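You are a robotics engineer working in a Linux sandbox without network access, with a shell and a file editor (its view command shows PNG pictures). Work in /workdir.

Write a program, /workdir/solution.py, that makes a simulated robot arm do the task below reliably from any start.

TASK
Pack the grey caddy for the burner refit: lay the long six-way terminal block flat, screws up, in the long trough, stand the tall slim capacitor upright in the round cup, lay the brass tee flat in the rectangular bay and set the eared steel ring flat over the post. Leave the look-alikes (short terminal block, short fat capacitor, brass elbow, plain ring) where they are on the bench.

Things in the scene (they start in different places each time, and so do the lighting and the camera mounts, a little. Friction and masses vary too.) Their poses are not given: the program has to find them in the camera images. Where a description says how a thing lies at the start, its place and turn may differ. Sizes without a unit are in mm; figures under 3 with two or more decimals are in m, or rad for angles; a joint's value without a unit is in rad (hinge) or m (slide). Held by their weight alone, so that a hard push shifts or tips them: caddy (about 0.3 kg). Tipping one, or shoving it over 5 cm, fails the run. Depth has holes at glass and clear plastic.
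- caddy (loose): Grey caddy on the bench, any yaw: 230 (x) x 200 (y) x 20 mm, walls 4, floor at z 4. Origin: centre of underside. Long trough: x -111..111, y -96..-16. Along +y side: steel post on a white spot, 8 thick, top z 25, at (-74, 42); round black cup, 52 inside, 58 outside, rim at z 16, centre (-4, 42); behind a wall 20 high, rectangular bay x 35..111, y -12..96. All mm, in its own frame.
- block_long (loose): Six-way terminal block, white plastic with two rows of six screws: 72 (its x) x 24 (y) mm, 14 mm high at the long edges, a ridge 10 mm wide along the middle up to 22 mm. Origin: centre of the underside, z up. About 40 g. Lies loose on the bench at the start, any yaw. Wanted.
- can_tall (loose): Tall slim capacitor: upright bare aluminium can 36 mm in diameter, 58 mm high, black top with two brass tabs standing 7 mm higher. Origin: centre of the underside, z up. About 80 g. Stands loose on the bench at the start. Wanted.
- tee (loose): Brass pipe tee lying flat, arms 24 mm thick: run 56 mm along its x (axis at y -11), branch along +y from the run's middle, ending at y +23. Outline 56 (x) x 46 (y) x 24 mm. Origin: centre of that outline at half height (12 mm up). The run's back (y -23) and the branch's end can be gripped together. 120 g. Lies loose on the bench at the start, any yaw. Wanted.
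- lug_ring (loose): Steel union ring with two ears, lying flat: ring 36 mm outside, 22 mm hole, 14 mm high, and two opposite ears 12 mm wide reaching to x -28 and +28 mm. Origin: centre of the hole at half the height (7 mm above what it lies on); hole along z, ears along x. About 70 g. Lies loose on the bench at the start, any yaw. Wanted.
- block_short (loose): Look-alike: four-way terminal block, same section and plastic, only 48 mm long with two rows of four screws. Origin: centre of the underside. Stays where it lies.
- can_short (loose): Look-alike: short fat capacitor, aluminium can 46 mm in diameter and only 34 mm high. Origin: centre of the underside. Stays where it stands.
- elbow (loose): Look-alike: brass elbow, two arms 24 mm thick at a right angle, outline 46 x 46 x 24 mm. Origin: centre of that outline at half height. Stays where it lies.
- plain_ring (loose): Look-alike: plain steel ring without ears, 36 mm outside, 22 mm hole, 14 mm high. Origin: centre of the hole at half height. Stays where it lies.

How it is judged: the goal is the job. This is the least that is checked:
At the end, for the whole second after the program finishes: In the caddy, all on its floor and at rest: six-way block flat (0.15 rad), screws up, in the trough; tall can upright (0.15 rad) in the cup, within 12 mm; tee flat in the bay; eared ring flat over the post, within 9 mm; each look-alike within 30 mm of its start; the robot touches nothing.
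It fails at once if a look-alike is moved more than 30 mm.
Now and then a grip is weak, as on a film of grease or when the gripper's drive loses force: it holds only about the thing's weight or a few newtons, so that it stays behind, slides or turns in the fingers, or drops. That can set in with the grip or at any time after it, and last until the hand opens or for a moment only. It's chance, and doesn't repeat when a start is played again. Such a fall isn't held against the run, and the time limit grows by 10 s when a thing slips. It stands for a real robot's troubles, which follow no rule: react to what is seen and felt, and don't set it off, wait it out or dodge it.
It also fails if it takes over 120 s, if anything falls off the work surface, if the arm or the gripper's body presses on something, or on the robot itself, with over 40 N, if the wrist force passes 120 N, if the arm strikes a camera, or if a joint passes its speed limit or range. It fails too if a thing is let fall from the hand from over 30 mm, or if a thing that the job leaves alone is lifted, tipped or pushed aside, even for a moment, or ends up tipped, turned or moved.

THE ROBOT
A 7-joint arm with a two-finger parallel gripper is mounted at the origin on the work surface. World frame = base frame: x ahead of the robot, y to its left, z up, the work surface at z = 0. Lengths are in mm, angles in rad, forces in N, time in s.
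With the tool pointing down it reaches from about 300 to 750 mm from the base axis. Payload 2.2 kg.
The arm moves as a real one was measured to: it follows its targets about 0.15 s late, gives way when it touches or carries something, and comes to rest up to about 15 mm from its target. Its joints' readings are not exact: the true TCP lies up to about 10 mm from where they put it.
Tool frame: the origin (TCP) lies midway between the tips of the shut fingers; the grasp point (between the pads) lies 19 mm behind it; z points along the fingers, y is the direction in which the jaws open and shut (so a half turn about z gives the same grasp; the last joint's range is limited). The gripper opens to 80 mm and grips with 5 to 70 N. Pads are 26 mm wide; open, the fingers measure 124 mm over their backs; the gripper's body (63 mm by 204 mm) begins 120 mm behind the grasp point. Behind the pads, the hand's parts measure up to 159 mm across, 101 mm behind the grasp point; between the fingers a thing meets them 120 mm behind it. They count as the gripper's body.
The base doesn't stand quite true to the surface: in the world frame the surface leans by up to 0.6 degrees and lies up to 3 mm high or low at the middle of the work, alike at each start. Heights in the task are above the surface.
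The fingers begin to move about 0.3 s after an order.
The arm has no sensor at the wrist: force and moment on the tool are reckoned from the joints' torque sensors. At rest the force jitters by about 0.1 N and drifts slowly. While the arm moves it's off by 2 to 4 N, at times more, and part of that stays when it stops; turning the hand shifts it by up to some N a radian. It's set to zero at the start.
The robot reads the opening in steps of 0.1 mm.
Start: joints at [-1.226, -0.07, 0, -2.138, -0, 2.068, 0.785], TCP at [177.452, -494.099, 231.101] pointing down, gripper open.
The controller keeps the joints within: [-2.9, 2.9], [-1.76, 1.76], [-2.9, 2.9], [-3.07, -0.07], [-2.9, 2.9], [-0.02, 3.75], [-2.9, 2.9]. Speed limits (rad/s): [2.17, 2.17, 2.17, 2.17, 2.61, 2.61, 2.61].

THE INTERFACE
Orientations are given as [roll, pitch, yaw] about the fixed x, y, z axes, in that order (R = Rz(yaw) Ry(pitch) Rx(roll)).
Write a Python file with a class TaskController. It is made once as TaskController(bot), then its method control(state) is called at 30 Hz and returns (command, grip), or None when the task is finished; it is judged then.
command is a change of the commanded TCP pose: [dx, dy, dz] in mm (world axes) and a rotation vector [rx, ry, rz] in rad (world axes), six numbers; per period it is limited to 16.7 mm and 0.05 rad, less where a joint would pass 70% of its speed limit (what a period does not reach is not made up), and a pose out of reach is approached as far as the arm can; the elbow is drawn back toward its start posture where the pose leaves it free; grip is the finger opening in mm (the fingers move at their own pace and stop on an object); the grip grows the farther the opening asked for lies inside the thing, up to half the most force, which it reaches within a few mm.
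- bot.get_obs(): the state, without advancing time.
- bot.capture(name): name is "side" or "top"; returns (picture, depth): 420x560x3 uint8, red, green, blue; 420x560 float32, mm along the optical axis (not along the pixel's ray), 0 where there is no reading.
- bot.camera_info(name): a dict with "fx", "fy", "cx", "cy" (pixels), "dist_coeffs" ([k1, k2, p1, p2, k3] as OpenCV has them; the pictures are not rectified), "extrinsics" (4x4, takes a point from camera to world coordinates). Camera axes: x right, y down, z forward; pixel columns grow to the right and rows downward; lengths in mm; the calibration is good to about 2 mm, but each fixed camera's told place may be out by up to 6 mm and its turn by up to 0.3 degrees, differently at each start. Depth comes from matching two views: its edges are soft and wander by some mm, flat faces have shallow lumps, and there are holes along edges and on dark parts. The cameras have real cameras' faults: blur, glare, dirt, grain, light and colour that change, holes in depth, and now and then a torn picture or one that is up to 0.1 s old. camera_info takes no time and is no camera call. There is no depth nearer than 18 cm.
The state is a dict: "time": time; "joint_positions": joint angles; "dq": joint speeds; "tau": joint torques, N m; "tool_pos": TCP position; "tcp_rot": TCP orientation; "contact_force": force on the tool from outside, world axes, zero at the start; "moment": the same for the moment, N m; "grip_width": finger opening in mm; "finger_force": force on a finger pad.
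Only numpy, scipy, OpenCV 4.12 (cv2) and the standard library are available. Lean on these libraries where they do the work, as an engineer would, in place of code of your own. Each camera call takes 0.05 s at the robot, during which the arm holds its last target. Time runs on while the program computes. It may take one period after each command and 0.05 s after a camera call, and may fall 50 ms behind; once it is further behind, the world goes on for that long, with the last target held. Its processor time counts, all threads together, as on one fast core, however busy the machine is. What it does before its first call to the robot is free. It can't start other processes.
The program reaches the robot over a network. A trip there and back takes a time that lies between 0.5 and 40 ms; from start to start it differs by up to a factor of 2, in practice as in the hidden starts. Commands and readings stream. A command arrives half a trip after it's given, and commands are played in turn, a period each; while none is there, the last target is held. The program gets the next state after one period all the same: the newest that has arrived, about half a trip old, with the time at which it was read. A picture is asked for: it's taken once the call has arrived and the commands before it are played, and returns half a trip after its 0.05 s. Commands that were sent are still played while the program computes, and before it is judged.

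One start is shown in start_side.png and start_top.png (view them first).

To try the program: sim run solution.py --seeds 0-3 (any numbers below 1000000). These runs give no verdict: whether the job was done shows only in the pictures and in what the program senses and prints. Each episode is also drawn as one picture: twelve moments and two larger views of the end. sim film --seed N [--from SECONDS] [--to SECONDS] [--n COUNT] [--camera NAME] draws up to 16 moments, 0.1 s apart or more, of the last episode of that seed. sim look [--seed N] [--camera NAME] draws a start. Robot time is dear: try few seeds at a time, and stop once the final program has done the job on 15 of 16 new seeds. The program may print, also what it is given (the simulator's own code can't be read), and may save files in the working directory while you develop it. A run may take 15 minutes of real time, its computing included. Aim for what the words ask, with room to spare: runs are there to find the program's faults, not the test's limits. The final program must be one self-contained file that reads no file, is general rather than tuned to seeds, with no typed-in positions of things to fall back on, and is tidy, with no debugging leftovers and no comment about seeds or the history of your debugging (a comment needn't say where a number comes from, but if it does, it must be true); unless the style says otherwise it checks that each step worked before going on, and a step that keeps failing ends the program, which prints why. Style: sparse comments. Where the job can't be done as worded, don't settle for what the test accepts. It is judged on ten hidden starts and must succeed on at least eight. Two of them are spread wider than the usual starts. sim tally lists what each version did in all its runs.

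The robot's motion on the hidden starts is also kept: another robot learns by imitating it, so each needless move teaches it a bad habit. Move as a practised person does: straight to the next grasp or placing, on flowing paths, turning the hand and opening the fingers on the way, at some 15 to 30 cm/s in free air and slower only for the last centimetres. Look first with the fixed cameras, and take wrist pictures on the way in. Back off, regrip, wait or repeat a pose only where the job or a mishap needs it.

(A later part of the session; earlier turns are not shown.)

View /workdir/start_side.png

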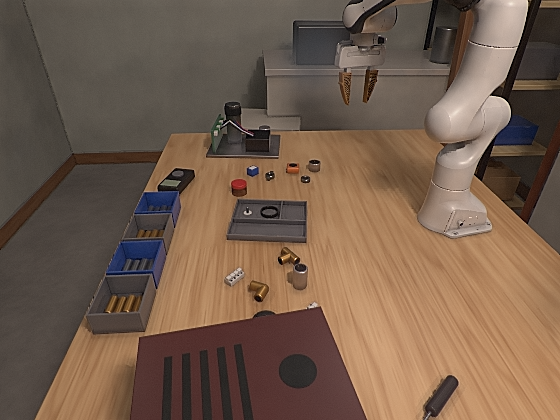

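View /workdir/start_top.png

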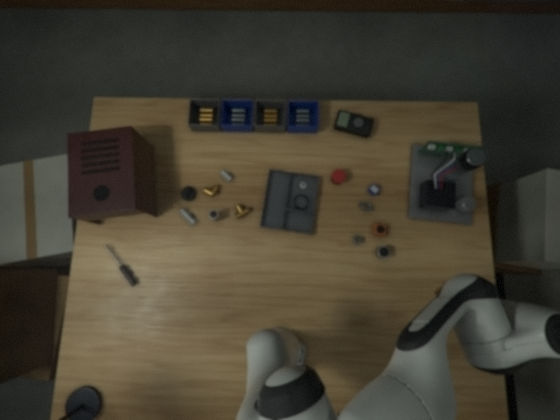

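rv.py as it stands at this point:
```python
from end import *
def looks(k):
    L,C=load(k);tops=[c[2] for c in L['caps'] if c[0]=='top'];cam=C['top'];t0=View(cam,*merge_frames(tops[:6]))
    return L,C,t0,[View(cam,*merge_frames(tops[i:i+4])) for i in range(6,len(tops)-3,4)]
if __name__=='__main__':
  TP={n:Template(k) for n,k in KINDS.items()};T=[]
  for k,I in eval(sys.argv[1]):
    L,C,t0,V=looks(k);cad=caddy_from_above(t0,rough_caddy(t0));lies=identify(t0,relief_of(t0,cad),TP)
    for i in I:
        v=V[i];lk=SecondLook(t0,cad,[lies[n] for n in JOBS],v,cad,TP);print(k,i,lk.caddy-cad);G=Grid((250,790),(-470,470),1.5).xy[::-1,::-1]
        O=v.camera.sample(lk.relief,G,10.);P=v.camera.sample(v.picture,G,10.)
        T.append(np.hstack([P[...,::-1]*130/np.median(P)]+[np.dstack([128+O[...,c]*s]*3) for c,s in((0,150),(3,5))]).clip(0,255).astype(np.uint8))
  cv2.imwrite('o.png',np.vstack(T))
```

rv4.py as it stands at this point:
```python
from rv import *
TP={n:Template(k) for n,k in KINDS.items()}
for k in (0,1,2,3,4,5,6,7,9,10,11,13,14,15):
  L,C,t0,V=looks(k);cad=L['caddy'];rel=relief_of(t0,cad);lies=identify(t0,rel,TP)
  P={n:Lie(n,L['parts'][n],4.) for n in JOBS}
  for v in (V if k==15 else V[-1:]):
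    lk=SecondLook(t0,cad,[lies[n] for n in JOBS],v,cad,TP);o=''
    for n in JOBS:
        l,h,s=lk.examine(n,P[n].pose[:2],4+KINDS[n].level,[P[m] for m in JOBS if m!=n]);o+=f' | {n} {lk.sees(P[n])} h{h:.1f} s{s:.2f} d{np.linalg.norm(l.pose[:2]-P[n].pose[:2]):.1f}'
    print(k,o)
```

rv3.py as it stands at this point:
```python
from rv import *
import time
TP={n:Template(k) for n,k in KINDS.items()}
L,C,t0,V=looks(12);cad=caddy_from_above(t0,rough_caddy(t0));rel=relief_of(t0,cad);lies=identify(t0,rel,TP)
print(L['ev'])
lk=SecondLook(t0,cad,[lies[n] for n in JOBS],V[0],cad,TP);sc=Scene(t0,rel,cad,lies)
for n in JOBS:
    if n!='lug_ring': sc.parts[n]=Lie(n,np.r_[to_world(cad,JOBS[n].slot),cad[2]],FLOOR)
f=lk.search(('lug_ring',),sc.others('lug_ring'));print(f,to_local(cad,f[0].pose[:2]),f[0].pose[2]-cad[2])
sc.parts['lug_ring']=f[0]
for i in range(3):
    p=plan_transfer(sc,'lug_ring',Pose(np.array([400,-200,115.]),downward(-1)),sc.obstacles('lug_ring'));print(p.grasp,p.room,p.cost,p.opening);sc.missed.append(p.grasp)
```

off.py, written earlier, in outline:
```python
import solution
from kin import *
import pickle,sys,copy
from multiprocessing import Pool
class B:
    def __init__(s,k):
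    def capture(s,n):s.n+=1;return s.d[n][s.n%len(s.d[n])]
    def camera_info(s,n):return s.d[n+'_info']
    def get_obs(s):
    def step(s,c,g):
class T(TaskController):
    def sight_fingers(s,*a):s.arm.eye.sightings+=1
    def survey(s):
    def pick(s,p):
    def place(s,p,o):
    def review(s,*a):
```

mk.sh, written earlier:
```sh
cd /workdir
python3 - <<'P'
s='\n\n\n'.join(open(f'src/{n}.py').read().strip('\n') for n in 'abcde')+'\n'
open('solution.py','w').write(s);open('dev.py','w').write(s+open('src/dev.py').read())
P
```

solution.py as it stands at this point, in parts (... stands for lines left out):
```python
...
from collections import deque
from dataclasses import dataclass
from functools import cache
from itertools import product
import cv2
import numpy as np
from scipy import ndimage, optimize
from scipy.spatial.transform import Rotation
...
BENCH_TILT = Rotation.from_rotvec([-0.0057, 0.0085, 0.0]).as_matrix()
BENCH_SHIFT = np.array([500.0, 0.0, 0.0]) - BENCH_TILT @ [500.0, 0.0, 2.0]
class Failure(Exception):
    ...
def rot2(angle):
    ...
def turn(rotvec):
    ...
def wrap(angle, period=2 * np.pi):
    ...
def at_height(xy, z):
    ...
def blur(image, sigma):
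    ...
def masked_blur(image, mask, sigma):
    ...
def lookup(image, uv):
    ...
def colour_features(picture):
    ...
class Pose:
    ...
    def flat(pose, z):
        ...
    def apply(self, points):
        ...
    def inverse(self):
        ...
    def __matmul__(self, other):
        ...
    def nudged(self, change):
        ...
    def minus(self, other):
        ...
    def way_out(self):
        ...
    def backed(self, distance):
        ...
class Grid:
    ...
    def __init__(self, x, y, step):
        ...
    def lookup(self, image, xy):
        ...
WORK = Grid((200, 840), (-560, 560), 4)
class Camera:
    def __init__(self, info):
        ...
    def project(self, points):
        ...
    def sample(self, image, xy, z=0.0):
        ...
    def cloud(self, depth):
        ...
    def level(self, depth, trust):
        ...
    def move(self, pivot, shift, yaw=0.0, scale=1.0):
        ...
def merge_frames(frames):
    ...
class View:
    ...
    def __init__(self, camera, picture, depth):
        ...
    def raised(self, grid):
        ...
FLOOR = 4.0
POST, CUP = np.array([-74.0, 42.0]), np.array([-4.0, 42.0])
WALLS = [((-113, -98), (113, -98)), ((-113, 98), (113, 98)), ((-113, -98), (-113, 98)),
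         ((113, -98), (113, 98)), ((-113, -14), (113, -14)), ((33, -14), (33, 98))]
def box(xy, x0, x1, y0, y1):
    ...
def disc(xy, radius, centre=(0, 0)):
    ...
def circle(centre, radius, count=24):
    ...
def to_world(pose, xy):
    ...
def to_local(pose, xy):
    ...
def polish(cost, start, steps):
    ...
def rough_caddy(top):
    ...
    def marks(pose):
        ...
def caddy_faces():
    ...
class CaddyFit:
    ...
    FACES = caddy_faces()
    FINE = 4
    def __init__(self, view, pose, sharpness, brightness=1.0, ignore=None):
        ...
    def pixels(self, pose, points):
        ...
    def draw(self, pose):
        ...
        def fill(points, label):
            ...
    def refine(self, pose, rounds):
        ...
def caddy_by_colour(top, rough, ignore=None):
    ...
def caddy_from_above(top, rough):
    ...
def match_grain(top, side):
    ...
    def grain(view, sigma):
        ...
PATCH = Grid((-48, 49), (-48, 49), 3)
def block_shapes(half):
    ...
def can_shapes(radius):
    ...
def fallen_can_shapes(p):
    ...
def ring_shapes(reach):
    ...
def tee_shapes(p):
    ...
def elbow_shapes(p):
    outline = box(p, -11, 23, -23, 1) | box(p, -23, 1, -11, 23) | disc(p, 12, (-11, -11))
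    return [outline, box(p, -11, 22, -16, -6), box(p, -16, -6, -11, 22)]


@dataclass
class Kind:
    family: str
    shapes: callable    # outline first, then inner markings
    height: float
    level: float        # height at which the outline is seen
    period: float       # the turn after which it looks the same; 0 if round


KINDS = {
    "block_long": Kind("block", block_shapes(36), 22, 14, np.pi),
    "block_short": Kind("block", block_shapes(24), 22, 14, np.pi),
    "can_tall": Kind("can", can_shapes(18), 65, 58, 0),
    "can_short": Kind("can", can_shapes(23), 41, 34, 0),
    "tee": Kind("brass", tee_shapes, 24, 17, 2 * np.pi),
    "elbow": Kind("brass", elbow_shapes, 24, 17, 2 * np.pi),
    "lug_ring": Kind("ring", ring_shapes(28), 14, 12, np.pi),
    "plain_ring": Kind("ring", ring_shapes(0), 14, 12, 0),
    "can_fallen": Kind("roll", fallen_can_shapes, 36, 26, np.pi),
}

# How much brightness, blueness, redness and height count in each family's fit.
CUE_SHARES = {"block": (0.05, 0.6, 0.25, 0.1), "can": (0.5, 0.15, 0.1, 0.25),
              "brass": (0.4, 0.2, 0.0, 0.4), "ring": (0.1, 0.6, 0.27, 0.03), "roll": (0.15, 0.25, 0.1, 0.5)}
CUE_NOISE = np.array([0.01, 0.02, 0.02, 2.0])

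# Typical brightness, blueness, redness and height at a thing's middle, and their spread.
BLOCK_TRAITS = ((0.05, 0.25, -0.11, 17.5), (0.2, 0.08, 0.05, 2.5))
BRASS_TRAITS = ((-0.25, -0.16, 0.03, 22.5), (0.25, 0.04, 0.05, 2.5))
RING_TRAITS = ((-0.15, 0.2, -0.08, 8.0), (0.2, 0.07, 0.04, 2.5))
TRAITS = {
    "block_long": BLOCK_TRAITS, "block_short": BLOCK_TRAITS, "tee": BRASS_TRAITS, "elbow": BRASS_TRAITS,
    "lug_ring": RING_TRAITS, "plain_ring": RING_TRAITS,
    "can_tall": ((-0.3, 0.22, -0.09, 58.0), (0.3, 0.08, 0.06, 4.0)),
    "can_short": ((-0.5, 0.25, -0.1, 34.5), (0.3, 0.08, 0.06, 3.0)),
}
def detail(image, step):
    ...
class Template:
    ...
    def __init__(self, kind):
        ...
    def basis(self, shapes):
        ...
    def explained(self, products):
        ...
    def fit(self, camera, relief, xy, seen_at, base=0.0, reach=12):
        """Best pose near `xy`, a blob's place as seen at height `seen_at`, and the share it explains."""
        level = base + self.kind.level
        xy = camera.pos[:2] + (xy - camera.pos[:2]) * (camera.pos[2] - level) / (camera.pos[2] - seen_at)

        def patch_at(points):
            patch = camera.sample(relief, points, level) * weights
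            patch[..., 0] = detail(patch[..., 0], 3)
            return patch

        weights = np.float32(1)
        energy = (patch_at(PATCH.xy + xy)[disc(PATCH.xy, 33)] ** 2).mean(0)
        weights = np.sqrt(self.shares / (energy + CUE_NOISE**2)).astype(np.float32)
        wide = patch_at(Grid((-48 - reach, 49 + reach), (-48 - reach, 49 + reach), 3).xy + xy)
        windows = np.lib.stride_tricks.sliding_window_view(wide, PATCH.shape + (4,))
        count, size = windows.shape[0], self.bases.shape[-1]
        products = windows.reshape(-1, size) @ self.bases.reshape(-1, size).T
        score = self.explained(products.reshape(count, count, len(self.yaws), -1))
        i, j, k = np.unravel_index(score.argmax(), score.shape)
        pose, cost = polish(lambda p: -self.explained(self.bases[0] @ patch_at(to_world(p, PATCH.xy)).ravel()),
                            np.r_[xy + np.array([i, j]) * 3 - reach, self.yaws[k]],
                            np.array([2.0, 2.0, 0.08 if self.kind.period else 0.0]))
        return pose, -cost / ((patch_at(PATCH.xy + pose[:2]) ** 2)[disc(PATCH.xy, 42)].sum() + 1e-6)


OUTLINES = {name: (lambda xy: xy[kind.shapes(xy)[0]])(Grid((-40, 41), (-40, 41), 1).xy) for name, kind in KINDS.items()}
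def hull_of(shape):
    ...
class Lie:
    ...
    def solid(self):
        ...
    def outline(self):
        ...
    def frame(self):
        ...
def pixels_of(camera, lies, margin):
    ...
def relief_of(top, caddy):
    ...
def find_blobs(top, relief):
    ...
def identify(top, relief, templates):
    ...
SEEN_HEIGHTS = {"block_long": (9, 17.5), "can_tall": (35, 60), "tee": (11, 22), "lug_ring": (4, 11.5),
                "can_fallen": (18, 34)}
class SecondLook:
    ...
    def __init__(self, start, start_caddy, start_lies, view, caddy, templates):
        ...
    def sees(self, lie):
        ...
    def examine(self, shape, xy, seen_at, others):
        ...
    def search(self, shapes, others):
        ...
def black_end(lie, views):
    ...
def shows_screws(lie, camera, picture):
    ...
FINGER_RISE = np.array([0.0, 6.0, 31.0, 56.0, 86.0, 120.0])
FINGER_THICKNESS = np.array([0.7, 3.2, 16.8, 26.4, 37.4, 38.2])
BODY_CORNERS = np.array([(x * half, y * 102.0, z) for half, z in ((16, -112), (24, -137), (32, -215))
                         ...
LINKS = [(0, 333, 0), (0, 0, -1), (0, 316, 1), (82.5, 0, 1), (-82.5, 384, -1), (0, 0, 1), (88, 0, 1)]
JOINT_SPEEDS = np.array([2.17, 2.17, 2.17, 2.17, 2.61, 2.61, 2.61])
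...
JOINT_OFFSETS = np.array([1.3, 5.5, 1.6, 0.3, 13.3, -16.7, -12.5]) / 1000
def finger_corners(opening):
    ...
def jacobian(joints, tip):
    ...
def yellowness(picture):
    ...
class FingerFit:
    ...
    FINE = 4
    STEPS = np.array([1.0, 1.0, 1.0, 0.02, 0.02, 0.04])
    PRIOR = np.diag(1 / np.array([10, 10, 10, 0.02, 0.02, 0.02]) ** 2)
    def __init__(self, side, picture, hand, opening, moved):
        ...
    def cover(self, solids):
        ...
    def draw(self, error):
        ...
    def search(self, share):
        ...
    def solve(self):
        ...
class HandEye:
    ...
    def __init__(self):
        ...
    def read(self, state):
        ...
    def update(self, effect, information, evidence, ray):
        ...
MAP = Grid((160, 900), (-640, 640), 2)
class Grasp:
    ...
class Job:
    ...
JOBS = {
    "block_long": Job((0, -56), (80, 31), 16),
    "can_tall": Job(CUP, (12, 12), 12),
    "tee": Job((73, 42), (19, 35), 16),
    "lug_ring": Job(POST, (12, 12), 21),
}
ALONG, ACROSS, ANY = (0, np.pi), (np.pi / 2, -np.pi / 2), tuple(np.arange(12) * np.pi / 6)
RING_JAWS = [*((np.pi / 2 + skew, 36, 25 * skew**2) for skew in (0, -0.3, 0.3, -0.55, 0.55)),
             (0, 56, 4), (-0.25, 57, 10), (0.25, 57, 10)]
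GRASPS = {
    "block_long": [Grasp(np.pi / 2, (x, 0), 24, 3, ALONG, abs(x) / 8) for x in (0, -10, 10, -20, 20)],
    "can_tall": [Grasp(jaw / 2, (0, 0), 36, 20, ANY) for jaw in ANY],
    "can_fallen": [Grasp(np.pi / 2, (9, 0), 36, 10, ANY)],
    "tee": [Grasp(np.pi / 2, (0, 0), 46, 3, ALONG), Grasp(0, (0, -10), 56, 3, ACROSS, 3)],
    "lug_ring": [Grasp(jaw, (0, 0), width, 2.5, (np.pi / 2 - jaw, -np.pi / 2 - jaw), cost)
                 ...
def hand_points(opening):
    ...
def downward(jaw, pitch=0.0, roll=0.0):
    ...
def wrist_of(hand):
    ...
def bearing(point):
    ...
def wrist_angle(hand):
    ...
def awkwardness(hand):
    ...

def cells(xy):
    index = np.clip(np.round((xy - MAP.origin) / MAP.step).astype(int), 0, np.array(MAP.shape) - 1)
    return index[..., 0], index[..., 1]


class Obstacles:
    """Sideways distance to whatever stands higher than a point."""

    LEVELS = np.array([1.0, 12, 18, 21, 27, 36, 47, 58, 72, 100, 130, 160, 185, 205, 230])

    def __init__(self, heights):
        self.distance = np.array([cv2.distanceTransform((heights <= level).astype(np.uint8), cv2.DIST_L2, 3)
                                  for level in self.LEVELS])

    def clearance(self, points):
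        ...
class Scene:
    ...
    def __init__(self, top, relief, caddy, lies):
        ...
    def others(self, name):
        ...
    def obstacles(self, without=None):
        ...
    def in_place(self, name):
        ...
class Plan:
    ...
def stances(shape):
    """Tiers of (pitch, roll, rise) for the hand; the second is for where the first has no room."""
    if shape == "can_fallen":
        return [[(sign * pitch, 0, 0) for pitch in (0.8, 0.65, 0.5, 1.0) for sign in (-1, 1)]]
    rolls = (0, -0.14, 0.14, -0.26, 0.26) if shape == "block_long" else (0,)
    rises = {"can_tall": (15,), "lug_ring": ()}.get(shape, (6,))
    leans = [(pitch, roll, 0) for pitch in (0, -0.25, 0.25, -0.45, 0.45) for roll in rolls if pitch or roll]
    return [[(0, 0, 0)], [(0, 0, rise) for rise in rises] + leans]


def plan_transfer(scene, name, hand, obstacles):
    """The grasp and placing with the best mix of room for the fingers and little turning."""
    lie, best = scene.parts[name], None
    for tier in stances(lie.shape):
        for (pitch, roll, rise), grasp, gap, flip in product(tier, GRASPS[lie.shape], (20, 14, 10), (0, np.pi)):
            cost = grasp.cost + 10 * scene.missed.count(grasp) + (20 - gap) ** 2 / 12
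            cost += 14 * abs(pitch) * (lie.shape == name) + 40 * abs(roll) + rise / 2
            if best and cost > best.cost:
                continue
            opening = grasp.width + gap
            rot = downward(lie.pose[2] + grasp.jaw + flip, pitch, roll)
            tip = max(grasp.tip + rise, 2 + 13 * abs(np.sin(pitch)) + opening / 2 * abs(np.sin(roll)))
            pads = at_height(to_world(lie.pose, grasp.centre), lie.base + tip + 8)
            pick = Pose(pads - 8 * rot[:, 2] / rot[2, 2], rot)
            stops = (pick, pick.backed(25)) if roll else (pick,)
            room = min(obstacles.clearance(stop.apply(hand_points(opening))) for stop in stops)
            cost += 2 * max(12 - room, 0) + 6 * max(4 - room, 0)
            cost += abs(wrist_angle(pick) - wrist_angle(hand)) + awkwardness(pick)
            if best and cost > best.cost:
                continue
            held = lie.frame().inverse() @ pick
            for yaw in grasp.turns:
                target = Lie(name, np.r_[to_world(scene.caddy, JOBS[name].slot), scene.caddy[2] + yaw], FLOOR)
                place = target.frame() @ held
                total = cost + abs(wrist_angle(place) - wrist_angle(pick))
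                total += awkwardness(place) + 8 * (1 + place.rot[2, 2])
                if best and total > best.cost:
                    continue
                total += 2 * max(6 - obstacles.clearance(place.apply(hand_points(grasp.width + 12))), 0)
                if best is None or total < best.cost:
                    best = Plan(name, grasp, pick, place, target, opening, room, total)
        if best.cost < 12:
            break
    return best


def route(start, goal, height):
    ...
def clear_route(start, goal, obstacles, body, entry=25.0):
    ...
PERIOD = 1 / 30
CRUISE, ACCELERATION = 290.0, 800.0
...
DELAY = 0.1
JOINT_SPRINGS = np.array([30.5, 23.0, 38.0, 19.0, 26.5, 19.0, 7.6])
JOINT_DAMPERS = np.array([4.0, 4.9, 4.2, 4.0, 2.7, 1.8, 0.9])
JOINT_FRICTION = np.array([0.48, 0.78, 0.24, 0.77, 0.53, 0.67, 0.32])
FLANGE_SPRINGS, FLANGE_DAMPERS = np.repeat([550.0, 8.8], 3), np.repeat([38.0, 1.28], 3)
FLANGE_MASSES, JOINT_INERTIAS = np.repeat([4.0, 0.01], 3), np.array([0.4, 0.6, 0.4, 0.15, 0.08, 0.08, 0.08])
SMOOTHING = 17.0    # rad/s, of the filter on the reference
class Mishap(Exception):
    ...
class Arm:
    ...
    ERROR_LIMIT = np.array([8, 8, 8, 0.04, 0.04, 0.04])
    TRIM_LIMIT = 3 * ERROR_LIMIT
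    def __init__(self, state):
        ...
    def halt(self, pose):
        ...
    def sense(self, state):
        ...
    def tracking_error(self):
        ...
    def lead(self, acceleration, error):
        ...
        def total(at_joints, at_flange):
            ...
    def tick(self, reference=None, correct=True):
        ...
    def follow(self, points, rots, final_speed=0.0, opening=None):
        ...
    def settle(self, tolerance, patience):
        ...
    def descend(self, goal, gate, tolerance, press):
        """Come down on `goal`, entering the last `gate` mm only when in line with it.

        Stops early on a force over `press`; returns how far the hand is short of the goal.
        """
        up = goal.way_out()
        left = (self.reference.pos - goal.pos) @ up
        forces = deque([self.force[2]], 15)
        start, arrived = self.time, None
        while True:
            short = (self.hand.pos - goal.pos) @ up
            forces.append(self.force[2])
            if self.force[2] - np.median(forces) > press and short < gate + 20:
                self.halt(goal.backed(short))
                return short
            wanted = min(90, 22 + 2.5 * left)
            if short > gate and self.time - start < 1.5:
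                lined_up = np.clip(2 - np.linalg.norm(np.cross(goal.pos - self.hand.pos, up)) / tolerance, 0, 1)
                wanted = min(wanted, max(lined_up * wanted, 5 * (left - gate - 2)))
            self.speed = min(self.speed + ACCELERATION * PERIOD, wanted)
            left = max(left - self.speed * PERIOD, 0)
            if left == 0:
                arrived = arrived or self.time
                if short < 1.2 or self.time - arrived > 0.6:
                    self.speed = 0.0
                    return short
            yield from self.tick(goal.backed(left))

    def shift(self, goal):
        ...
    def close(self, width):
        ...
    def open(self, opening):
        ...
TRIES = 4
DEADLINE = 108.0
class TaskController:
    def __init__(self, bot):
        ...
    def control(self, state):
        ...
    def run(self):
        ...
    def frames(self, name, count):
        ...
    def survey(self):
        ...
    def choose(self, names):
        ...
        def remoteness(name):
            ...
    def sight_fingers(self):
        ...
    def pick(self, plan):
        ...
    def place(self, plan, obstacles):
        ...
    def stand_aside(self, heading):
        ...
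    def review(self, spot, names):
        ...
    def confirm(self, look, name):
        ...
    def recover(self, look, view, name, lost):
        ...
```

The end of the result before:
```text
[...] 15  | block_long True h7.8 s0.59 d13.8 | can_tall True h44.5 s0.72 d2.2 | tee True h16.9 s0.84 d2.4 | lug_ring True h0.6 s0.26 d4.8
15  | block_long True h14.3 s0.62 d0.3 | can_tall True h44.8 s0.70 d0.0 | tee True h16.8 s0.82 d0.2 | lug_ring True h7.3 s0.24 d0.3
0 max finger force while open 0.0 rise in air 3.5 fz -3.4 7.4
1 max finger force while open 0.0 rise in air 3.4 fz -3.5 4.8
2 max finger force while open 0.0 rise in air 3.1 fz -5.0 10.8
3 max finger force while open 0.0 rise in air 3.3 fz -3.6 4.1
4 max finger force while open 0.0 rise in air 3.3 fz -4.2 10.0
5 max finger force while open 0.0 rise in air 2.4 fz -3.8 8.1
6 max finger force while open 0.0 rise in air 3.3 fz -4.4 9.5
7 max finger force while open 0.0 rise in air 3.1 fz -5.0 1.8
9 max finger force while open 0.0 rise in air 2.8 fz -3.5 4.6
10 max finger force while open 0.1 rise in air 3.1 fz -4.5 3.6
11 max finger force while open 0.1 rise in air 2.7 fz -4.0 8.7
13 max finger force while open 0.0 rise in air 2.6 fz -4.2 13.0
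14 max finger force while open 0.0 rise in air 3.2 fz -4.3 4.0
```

```bash
cd /workdir && export OMP_NUM_THREADS=1 OPENBLAS_NUM_THREADS=1 && cat > rv4.py <<'P'
from rv import *
TP={n:Template(k) for n,k in KINDS.items()}
D=[]
for k in (0,1,2,3,4,5,6,7,10,11,13,14,15):
  L,C,t0,V=looks(k);cad=L['caddy'];rel=relief_of(t0,cad);lies=identify(t0,rel,TP)
  P={n:Lie(n,np.r_[to_world(cad,JOBS[n].slot),L['parts'][n][2]],4.) for n in JOBS}
  for i,v in enumerate(V[1:] if k==15 else V[-1:]):
    D.append((k,SecondLook(t0,cad,[lies[n] for n in JOBS],v,cad,TP),P,[n for n in JOBS if not(k==15 and i<2 and n=='lug_ring')]))
base={n:TP[n].shares for n in JOBS}
for sh in (None,(.4,.05,.05,.5),(.2,.05,.05,.7),(.05,.05,.05,.85),(.25,.2,.1,.45)):
  print(sh)
  for n in JOBS:
    TP[n].shares=base[n] if sh is None else np.array(sh);R=[]
    for k,lk,P,N in D:
        if n in N:
            l,h,s=lk.examine(n,P[n].pose[:2],4+KINDS[n].level,[P[m] for m in JOBS if m!=n]);R.append((np.linalg.norm(l.pose[:2]-P[n].pose[:2]),h,s,abs(wrap(l.pose[2]-P[n].pose[2],KINDS[n].period or 1e-9)),lk.camera.sample(lk.relief,P[n].outline()[None],4+KINDS[n].level)[...,3].mean()))
    R=np.array(R);print('  ',n,'d',np.sort(R[:,0])[[len(R)//2,-2,-1]].round(1),'h',R[:,1].min().round(1),R[:,1].max().round(1),'s',R[:,2].min().round(2),'yaw',np.sort(R[:,3])[-3:].round(2),'h known',R[:,4].min().round(1),R[:,4].max().round(1))
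P
python3 rv4.py
```

```text
None
   block_long d [ 2.3 10.4 11. ] h 7.9 14.8 s 0.51 yaw [0.03 0.03 0.05] h known 11.6 14.8
   can_tall d [2.3 5.  6.4] h 38.3 49.0 s 0.47 yaw [0. 0. 0.] h known 36.9 49.7
   tee d [2.8 6.4 7.9] h 15.5 18.1 s 0.77 yaw [0.03 0.03 0.05] h known 15.0 18.0
   lug_ring d [ 2.3  4.  40.7] h 1.2 8.8 s 0.24 yaw [0.04 0.08 0.9 ] h known 6.3 9.2
(0.4, 0.05, 0.05, 0.5)
   block_long d [2.7 5.  5.1] h 11.9 14.7 s 0.79 yaw [0.02 0.02 0.08] h known 11.6 14.8
   can_tall d [2.5 5.3 6.5] h 38.9 49.3 s 0.62 yaw [0. 0. 0.] h known 36.9 49.7
   tee d [2.8 6.4 7.9] h 15.5 18.1 s 0.77 yaw [0.03 0.04 0.05] h known 15.0 18.0
   lug_ring d [2.2 3.6 3.9] h 6.4 9.0 s 0.58 yaw [0.04 0.05 0.05] h known 6.3 9.2
(0.2, 0.05, 0.05, 0.7)
   block_long d [3.3 4.3 5.2] h 12.0 14.8 s 0.86 yaw [0.04 0.05 0.08] h known 11.6 14.8
   can_tall d [2.3 6.3 6.3] h 40.9 49.6 s 0.7 yaw [0. 0. 0.] h known 36.9 49.7
   tee d [3.4 6.2 7.1] h 15.5 18.2 s 0.85 yaw [0.04 0.05 0.06] h known 15.0 18.0
   lug_ring d [2.5 3.9 4.3] h 6.4 9.1 s 0.65 yaw [0.05 0.06 0.08] h known 6.3 9.2
(0.05, 0.05, 0.05, 0.85)
   block_long d [3.7 5.3 5.7] h 12.0 14.8 s 0.91 yaw [0.06 0.08 0.09] h known 11.6 14.8
   can_tall d [2.7 8.2 8.4] h 42.3 50.9 s 0.78 yaw [0. 0. 0.] h known 36.9 49.7
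   tee d [3.8 5.7 6.2] h 15.5 18.2 s 0.91 yaw [0.04 0.05 0.07] h known 15.0 18.0
   lug_ring d [3.3 4.2 4.8] h 6.5 9.3 s 0.7 yaw [0.09 0.1  0.17] h known 6.3 9.2
(0.25, 0.2, 0.1, 0.45)
   block_long d [2.5 4.5 5.1] h 11.9 14.8 s 0.79 yaw [0.02 0.04 0.08] h known 11.6 14.8
   can_tall d [2.3 5.5 6.5] h 39.4 49.3 s 0.5 yaw [0. 0. 0.] h known 36.9 49.7
   tee d [3.1 6.3 7.3] h 15.5 18.1 s 0.82 yaw [0.03 0.04 0.06] h known 15.0 18.0
   lug_ring d [2.1 3.9 4.1] h 6.4 9.1 s 0.56 yaw [0.04 0.06 0.06] h known 6.3 9.2
```

```bash
cd /workdir && export OMP_NUM_THREADS=1 OPENBLAS_NUM_THREADS=1 && python3 - <<'P'
def sub(f,a,b):
    f=f'src/{f}.py';s=open(f).read(); assert s.count(a)==1,(f,a,s.count(a)); open(f,'w').write(s.replace(a,b))
sub('b','''CUE_NOISE =''','''CADDY_SHARES = np.array([0.3, 0.1, 0.05, 0.55])    # on the grey floor, colour tells little
CUE_NOISE =''')
sub('b','''        weights = np.sqrt(self.shares / (energy''','''        weights = np.sqrt((CADDY_SHARES if base else self.shares) / (energy''')
sub('e','''        forces = deque([self.force[2]], 15)
''','''        forces = [self.force[2]]
''')
sub('e','''            if self.force[2] - np.median(forces) > press and short < gate + 20:
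''','''            sudden, overall = self.force[2] - np.median(forces[-15:]), self.force[2] - forces[0]
            if sudden > press or overall > press + 8 or not self.holding and self.squeeze > press / 2:
''')
sub('d','''    """Sideways distance to whatever stands higher than a point."""''','''    """Sideways distance to whatever stands higher than a point; negative inside it."""''')
sub('d','''        self.distance = np.array([cv2.distanceTransform((heights <= level).astype(np.uint8), cv2.DIST_L2, 3)
                                  for level in self.LEVELS])
''','''        def depth(mask):
            return cv2.distanceTransform(mask.astype(np.uint8), cv2.DIST_L2, 3)

        self.distance = np.array([depth(heights <= level) - depth(heights > level) for level in self.LEVELS])
''')
sub('d','''    """Tiers of (pitch, roll, rise) for the hand; the second is for where the first has no room."""
    if shape == "can_fallen":
        return [[(sign * pitch, 0, 0) for''','''    """Tiers of (pitch, roll, rise, slide) for the hand; the second is for where the first has no room."""
    if shape == "can_fallen":
        return [[(sign * pitch, 0, 0, 0) for''')
sub('d','''    leans = [(pitch, roll, 0) for pitch in (0, -0.25, 0.25, -0.45, 0.45) for roll in rolls if pitch or roll]
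    return [[(0, 0, 0)], [(0, 0, rise) for rise in rises] + leans]''','''    slides = () if shape == "block_long" else (-6, 6)
    leans = [(pitch, roll, 0, 0) for pitch in (0, -0.25, 0.25, -0.45, 0.45) for roll in rolls if pitch or roll]
    return [[(0, 0, 0, 0)], [(0, 0, rise, 0) for rise in rises] + [(0, 0, 0, slide) for slide in slides] + leans]''')
sub('d','for (pitch, roll, rise), grasp, gap, flip in product(tier, GRASPS[lie.shape], (20, 14, 10), (0, np.pi)):\n','for stance, grasp, gap, flip in product(tier, GRASPS[lie.shape], (20, 14, 10), (0, np.pi)):\n            pitch, roll, rise, slide = stance\n')
sub('d','+ 40 * abs(roll) + rise / 2','+ 40 * abs(roll) + rise / 2 + 1.2 * abs(slide)')
sub('d','lie.base + tip + 8)','lie.base + tip + 8) + slide * rot[:, 0]')
P
sh mk.sh; awk 'length>120' solution.py; cat > rv3.py <<'P'
from rv import *
import time
TP={n:Template(k) for n,k in KINDS.items()}
for k,i in((12,0),(15,0),(15,1),(15,2)):
    L,C,t0,V=looks(k);cad=caddy_from_above(t0,rough_caddy(t0));rel=relief_of(t0,cad);lies=identify(t0,rel,TP)
    lk=SecondLook(t0,cad,[lies[n] for n in JOBS],V[i],cad,TP);sc=Scene(t0,rel,cad,lies)
    for n in JOBS:
        if n!='lug_ring' and (k,i)!=(15,0) or n=='can_tall': sc.parts[n]=Lie(n,np.r_[to_world(cad,JOBS[n].slot),cad[2]],FLOOR)
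    f=lk.search(('lug_ring',),sc.others('lug_ring'));print(f,to_local(cad,f[0].pose[:2]),f[0].pose[2]-cad[2])
    sc.parts['lug_ring']=f[0]
    t=time.process_time();ob=sc.obstacles('lug_ring');t1=time.process_time()
    p=plan_transfer(sc,'lug_ring',Pose(np.array([400,-200,115.]),downward(-1)),ob);print('   ',p.grasp,p.room,p.cost,p.opening,p.pick.pos,t1-t,time.process_time()-t1)
P
python3 rv3.py
cat > pl.py <<'P'
from off import *
import time
def go(k):
    b=B(k);c=TaskController(b);c.arm=Arm(b.get_obs());c.survey();sc=c.scene;o=[]
    for n in JOBS:
        t=time.process_time();p=plan_transfer(sc,n,c.arm.hand,sc.obstacles(n));t=time.process_time()-t
        if p.cost>14:o.append(f'{n} room {p.room:.0f} cost {p.cost:.0f} open {p.opening-p.grasp.width} jaw {p.grasp.jaw:.2f} lean {np.arccos(-p.pick.rot[2,2].clip(-1,1)):.2f} t {t:.2f}')
    return k,o
with Pool(4) as P_:
    for k,o in P_.map(go,range(36)):
        if o:print(k,o)
P
python3 pl.py
```

```text
(Lie(shape='lug_ring', pose=array([540.56979867,  23.80593315,   3.04207105]), base=4.0), np.float32(6.802167)) [-53.91376828 -76.57896794] -0.2901964003451942
    Grasp(jaw=0, centre=(0, 0), width=56, tip=2.5, turns=(1.5707963267948966, -1.5707963267948966), cost=4) 0.9099999666213989 53.37963467503123 76 [541.16594308  29.77624402   6.5       ] 0.056486919000000135 0.1071465190000005
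(Lie(shape='lug_ring', pose=array([ 474.64108802, -184.50676468,    0.86505286]), base=0.0), np.float32(7.733872)) [-151.51890911   51.03805092] -0.3681693109715992
    Grasp(jaw=-0.25, centre=(0, 0), width=57, tip=2.5, turns=(1.8207963267948966, -1.3207963267948966), cost=10) 0.9099999666213989 60.198127002566956 77 [ 472.41129928 -181.35051014    7.65455194] 0.060088745999999915 0.14325296099999996
(Lie(shape='lug_ring', pose=array([ 465.1941344 , -176.21823474,    3.85490998]), base=0.0), np.float32(7.3597035)) [-146.82699938   62.69698074] 2.621687804392719
    Grasp(jaw=1.0207963267948965, centre=(0, 0), width=36, tip=2.5, turns=(0.55, -2.5915926535897933), cost=7.562500000000001) 0.9099999666213989 59.64669821490506 50 [ 469.00715213 -175.58990656    7.65455194] 0.04502126999999945 0.09729503400000006
(Lie(shape='lug_ring', pose=array([ 473.11388212, -237.27169992,    2.4623714 ]), base=0.0), np.float32(24.79334)) [-201.81164708   35.00336175] 1.229149224582532
    Grasp(jaw=-0.25, centre=(0, 0), width=57, tip=2.5, turns=(1.8207963267948966, -1.3207963267948966), cost=10) 0.9099999666213989 58.35128474944058 77 [ 468.30695729 -240.86244827    2.5       ] 0.044624331000001405 0.1204483009999997
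```

```bash
cd /workdir && export OMP_NUM_THREADS=1 OPENBLAS_NUM_THREADS=1 && sed -i 's/p.cost>14/p.cost>10/' pl.py && python3 pl.py; rm -f data/s[0-9]*.pkl; python3 off.py "[{}]" | tail -1; sim run solution.py --seeds 100-103
```

```text
{} mean [1.5 0.6 0.5 1.5 2.3] max [4.1 1.9 1.8 3.4 5.0] T 25.3 v 0.60 jit 0.29
seed 100: ran (30.38 s, 0.71 s of it while the program computed)
  peaks (forces smoothed over 0.04 s; joint_speed as a share of its limit): {'wrist_N': 3.77, 'joint_speed': 0.37}
  printed:
    All four parts are seen in place.
seed 101: ran (32.44 s, 1.19 s of it while the program computed)
  peaks (forces smoothed over 0.04 s; joint_speed as a share of its limit): {'wrist_N': 4.36, 'joint_speed': 0.47}
  printed:
    All four parts are seen in place.
seed 102: ran (31.29 s, 0.81 s of it while the program computed)
  peaks (forces smoothed over 0.04 s; joint_speed as a share of its limit): {'wrist_N': 11.17, 'joint_speed': 0.52}
  printed:
    All four parts are seen in place.
seed 103: ran (32.51 s, 1.0 s of it while the program computed)
  peaks (forces smoothed over 0.04 s; joint_speed as a share of its limit): {'wrist_N': 3.79, 'joint_speed': 0.29}
  printed:
    All four parts are seen in place.
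seed 100 drawn, picture: /workdir/pics/film_63_100.png
seed 101 drawn, picture: /workdir/pics/film_63_101.png
seed 102 drawn, picture: /workdir/pics/film_63_102.png
seed 103 drawn, picture: /workdir/pics/film_63_103.png
4 run
```

```bash
cd /workdir && export OMP_NUM_THREADS=1 OPENBLAS_NUM_THREADS=1 && sed -i 's/p.cost>10/p.cost>6/' pl.py && python3 pl.py | head -20; cat > crop.py <<'P'
import cv2,sys,glob,numpy as np
T=[]
for s in sys.argv[1:]:
    f=sorted(glob.glob(f'pics/film_*_{s}.png'),key=lambda f:int(f.split('_')[1]))[-1];im=cv2.imread(f);side=im[675:,600:]
    c=cv2.resize(side[120:370,130:450],None,fx=2.7,fy=2.7,interpolation=cv2.INTER_CUBIC);c=np.clip(c*(140/np.median(c)),0,255).astype(np.uint8)
    cv2.putText(c,s,(8,28),0,1,(255,255,255),2);T.append(c)
while len(T)%2:T.append(T[0]*0)
cv2.imwrite('o.png',np.vstack([np.hstack(T[i:i+2]) for i in range(0,len(T),2)]))
P
python3 crop.py 100 101 102 103
```

View /workdir/o.png

```text
11 ['tee room 13 cost 9 open 14 jaw 0.00 lean 0.00 t 0.05']
15 ['tee room 23 cost 9 open 20 jaw 0.00 lean 0.25 t 0.07']
20 ['block_long room 12 cost 7 open 20 jaw 1.57 lean 0.25 t 0.13']
34 ['lug_ring room 20 cost 6 open 20 jaw 0.00 lean 0.00 t 0.06']
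```

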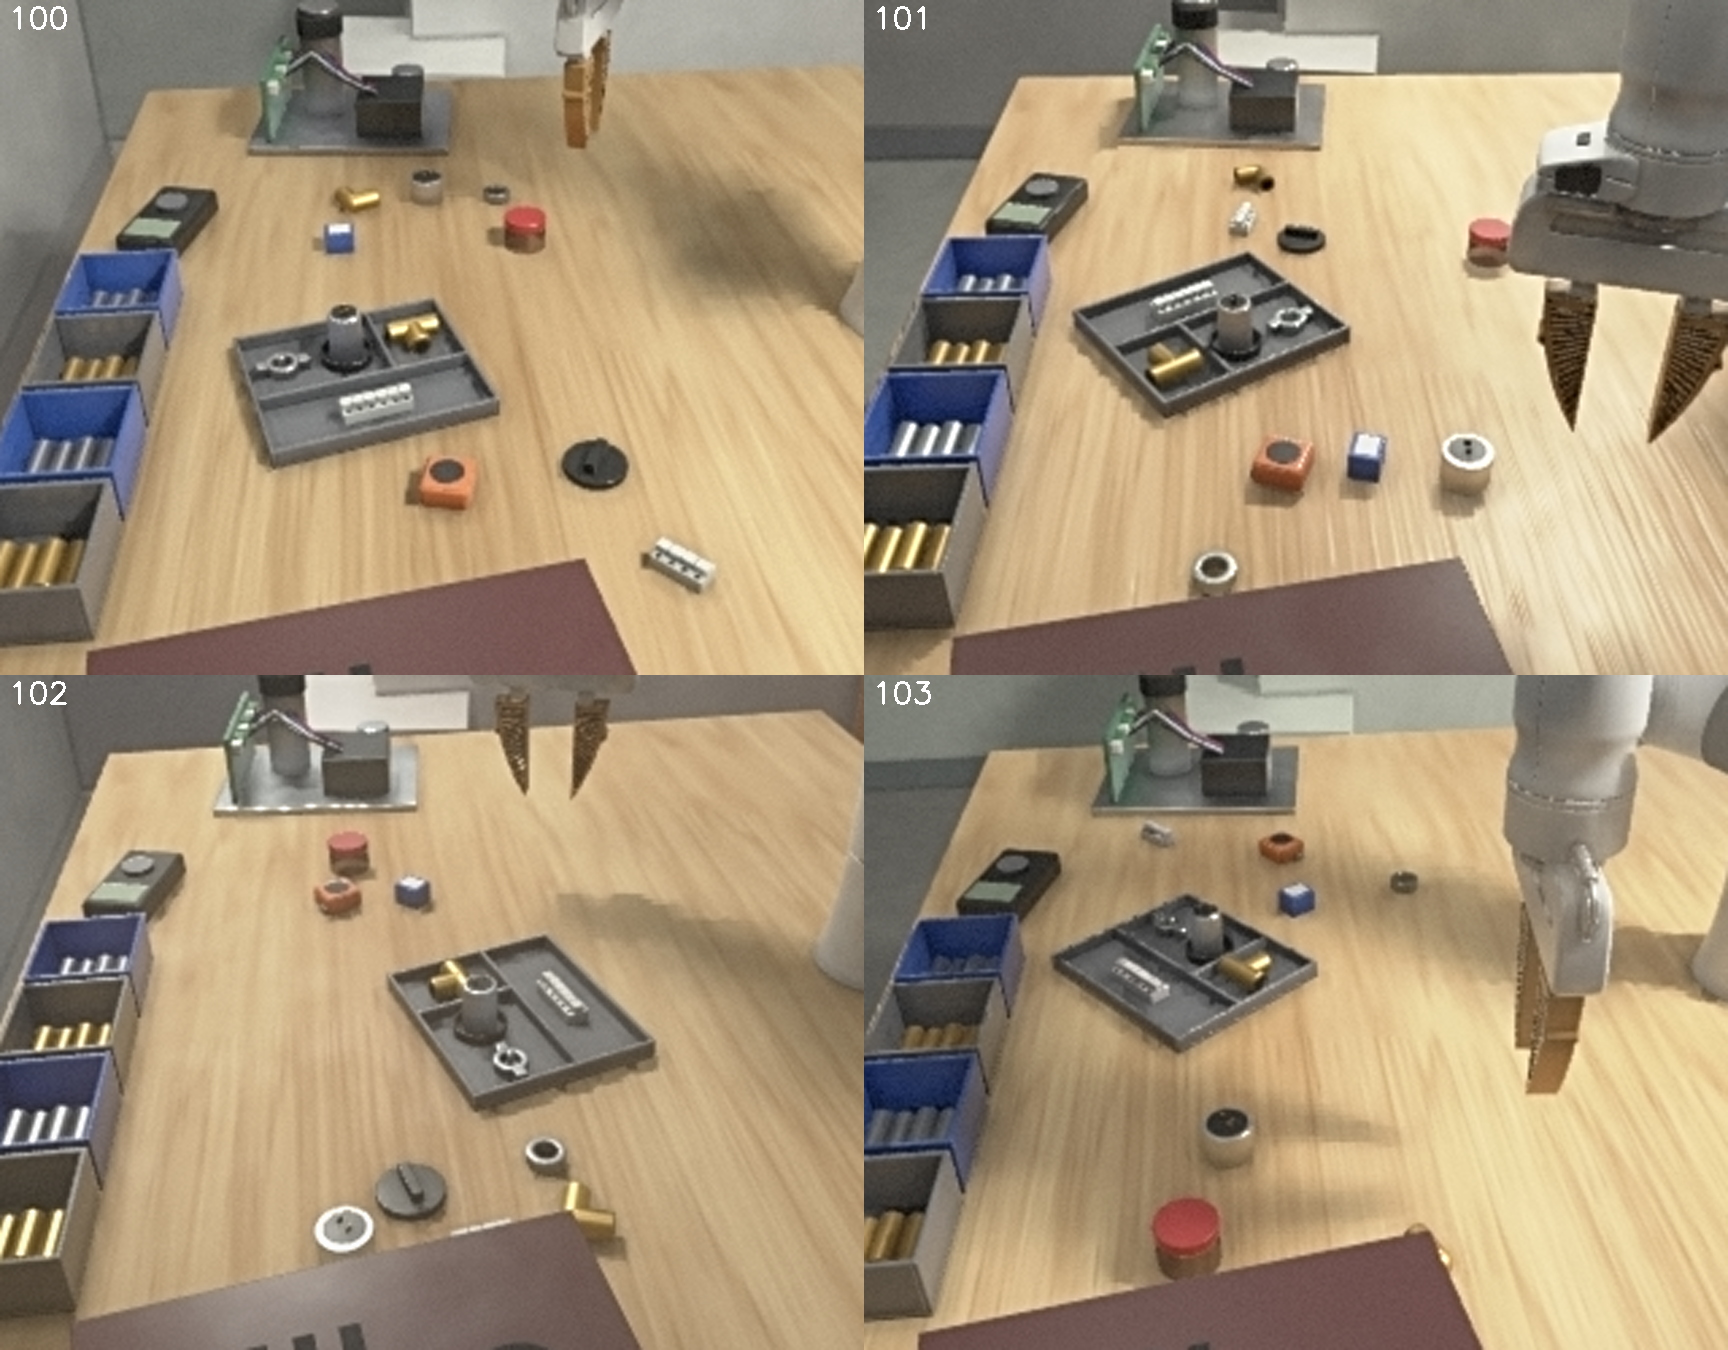

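```bash
cd /workdir && sim run solution.py --seeds 104-107 | grep -v drawn; python3 crop.py 104 105 106 107
```

View /workdir/o.png

```text
seed 104: ran (31.77 s, 1.02 s of it while the program computed)
  peaks (forces smoothed over 0.04 s; joint_speed as a share of its limit): {'wrist_N': 4.25, 'joint_speed': 0.49}
  printed:
    All four parts are seen in place.
seed 105: ran (31.33 s, 0.93 s of it while the program computed)
  peaks (forces smoothed over 0.04 s; joint_speed as a share of its limit): {'wrist_N': 3.34, 'joint_speed': 0.5}
  printed:
    All four parts are seen in place.
seed 106: ran (34.15 s, 1.1 s of it while the program computed)
  peaks (forces smoothed over 0.04 s; joint_speed as a share of its limit): {'wrist_N': 4.76, 'joint_speed': 0.47}
  printed:
    All four parts are seen in place.
seed 107: ran (30.37 s, 0.96 s of it while the program computed)
  peaks (forces smoothed over 0.04 s; joint_speed as a share of its limit): {'wrist_N': 3.11, 'joint_speed': 0.56}
  printed:
    All four parts are seen in place.
4 run
```

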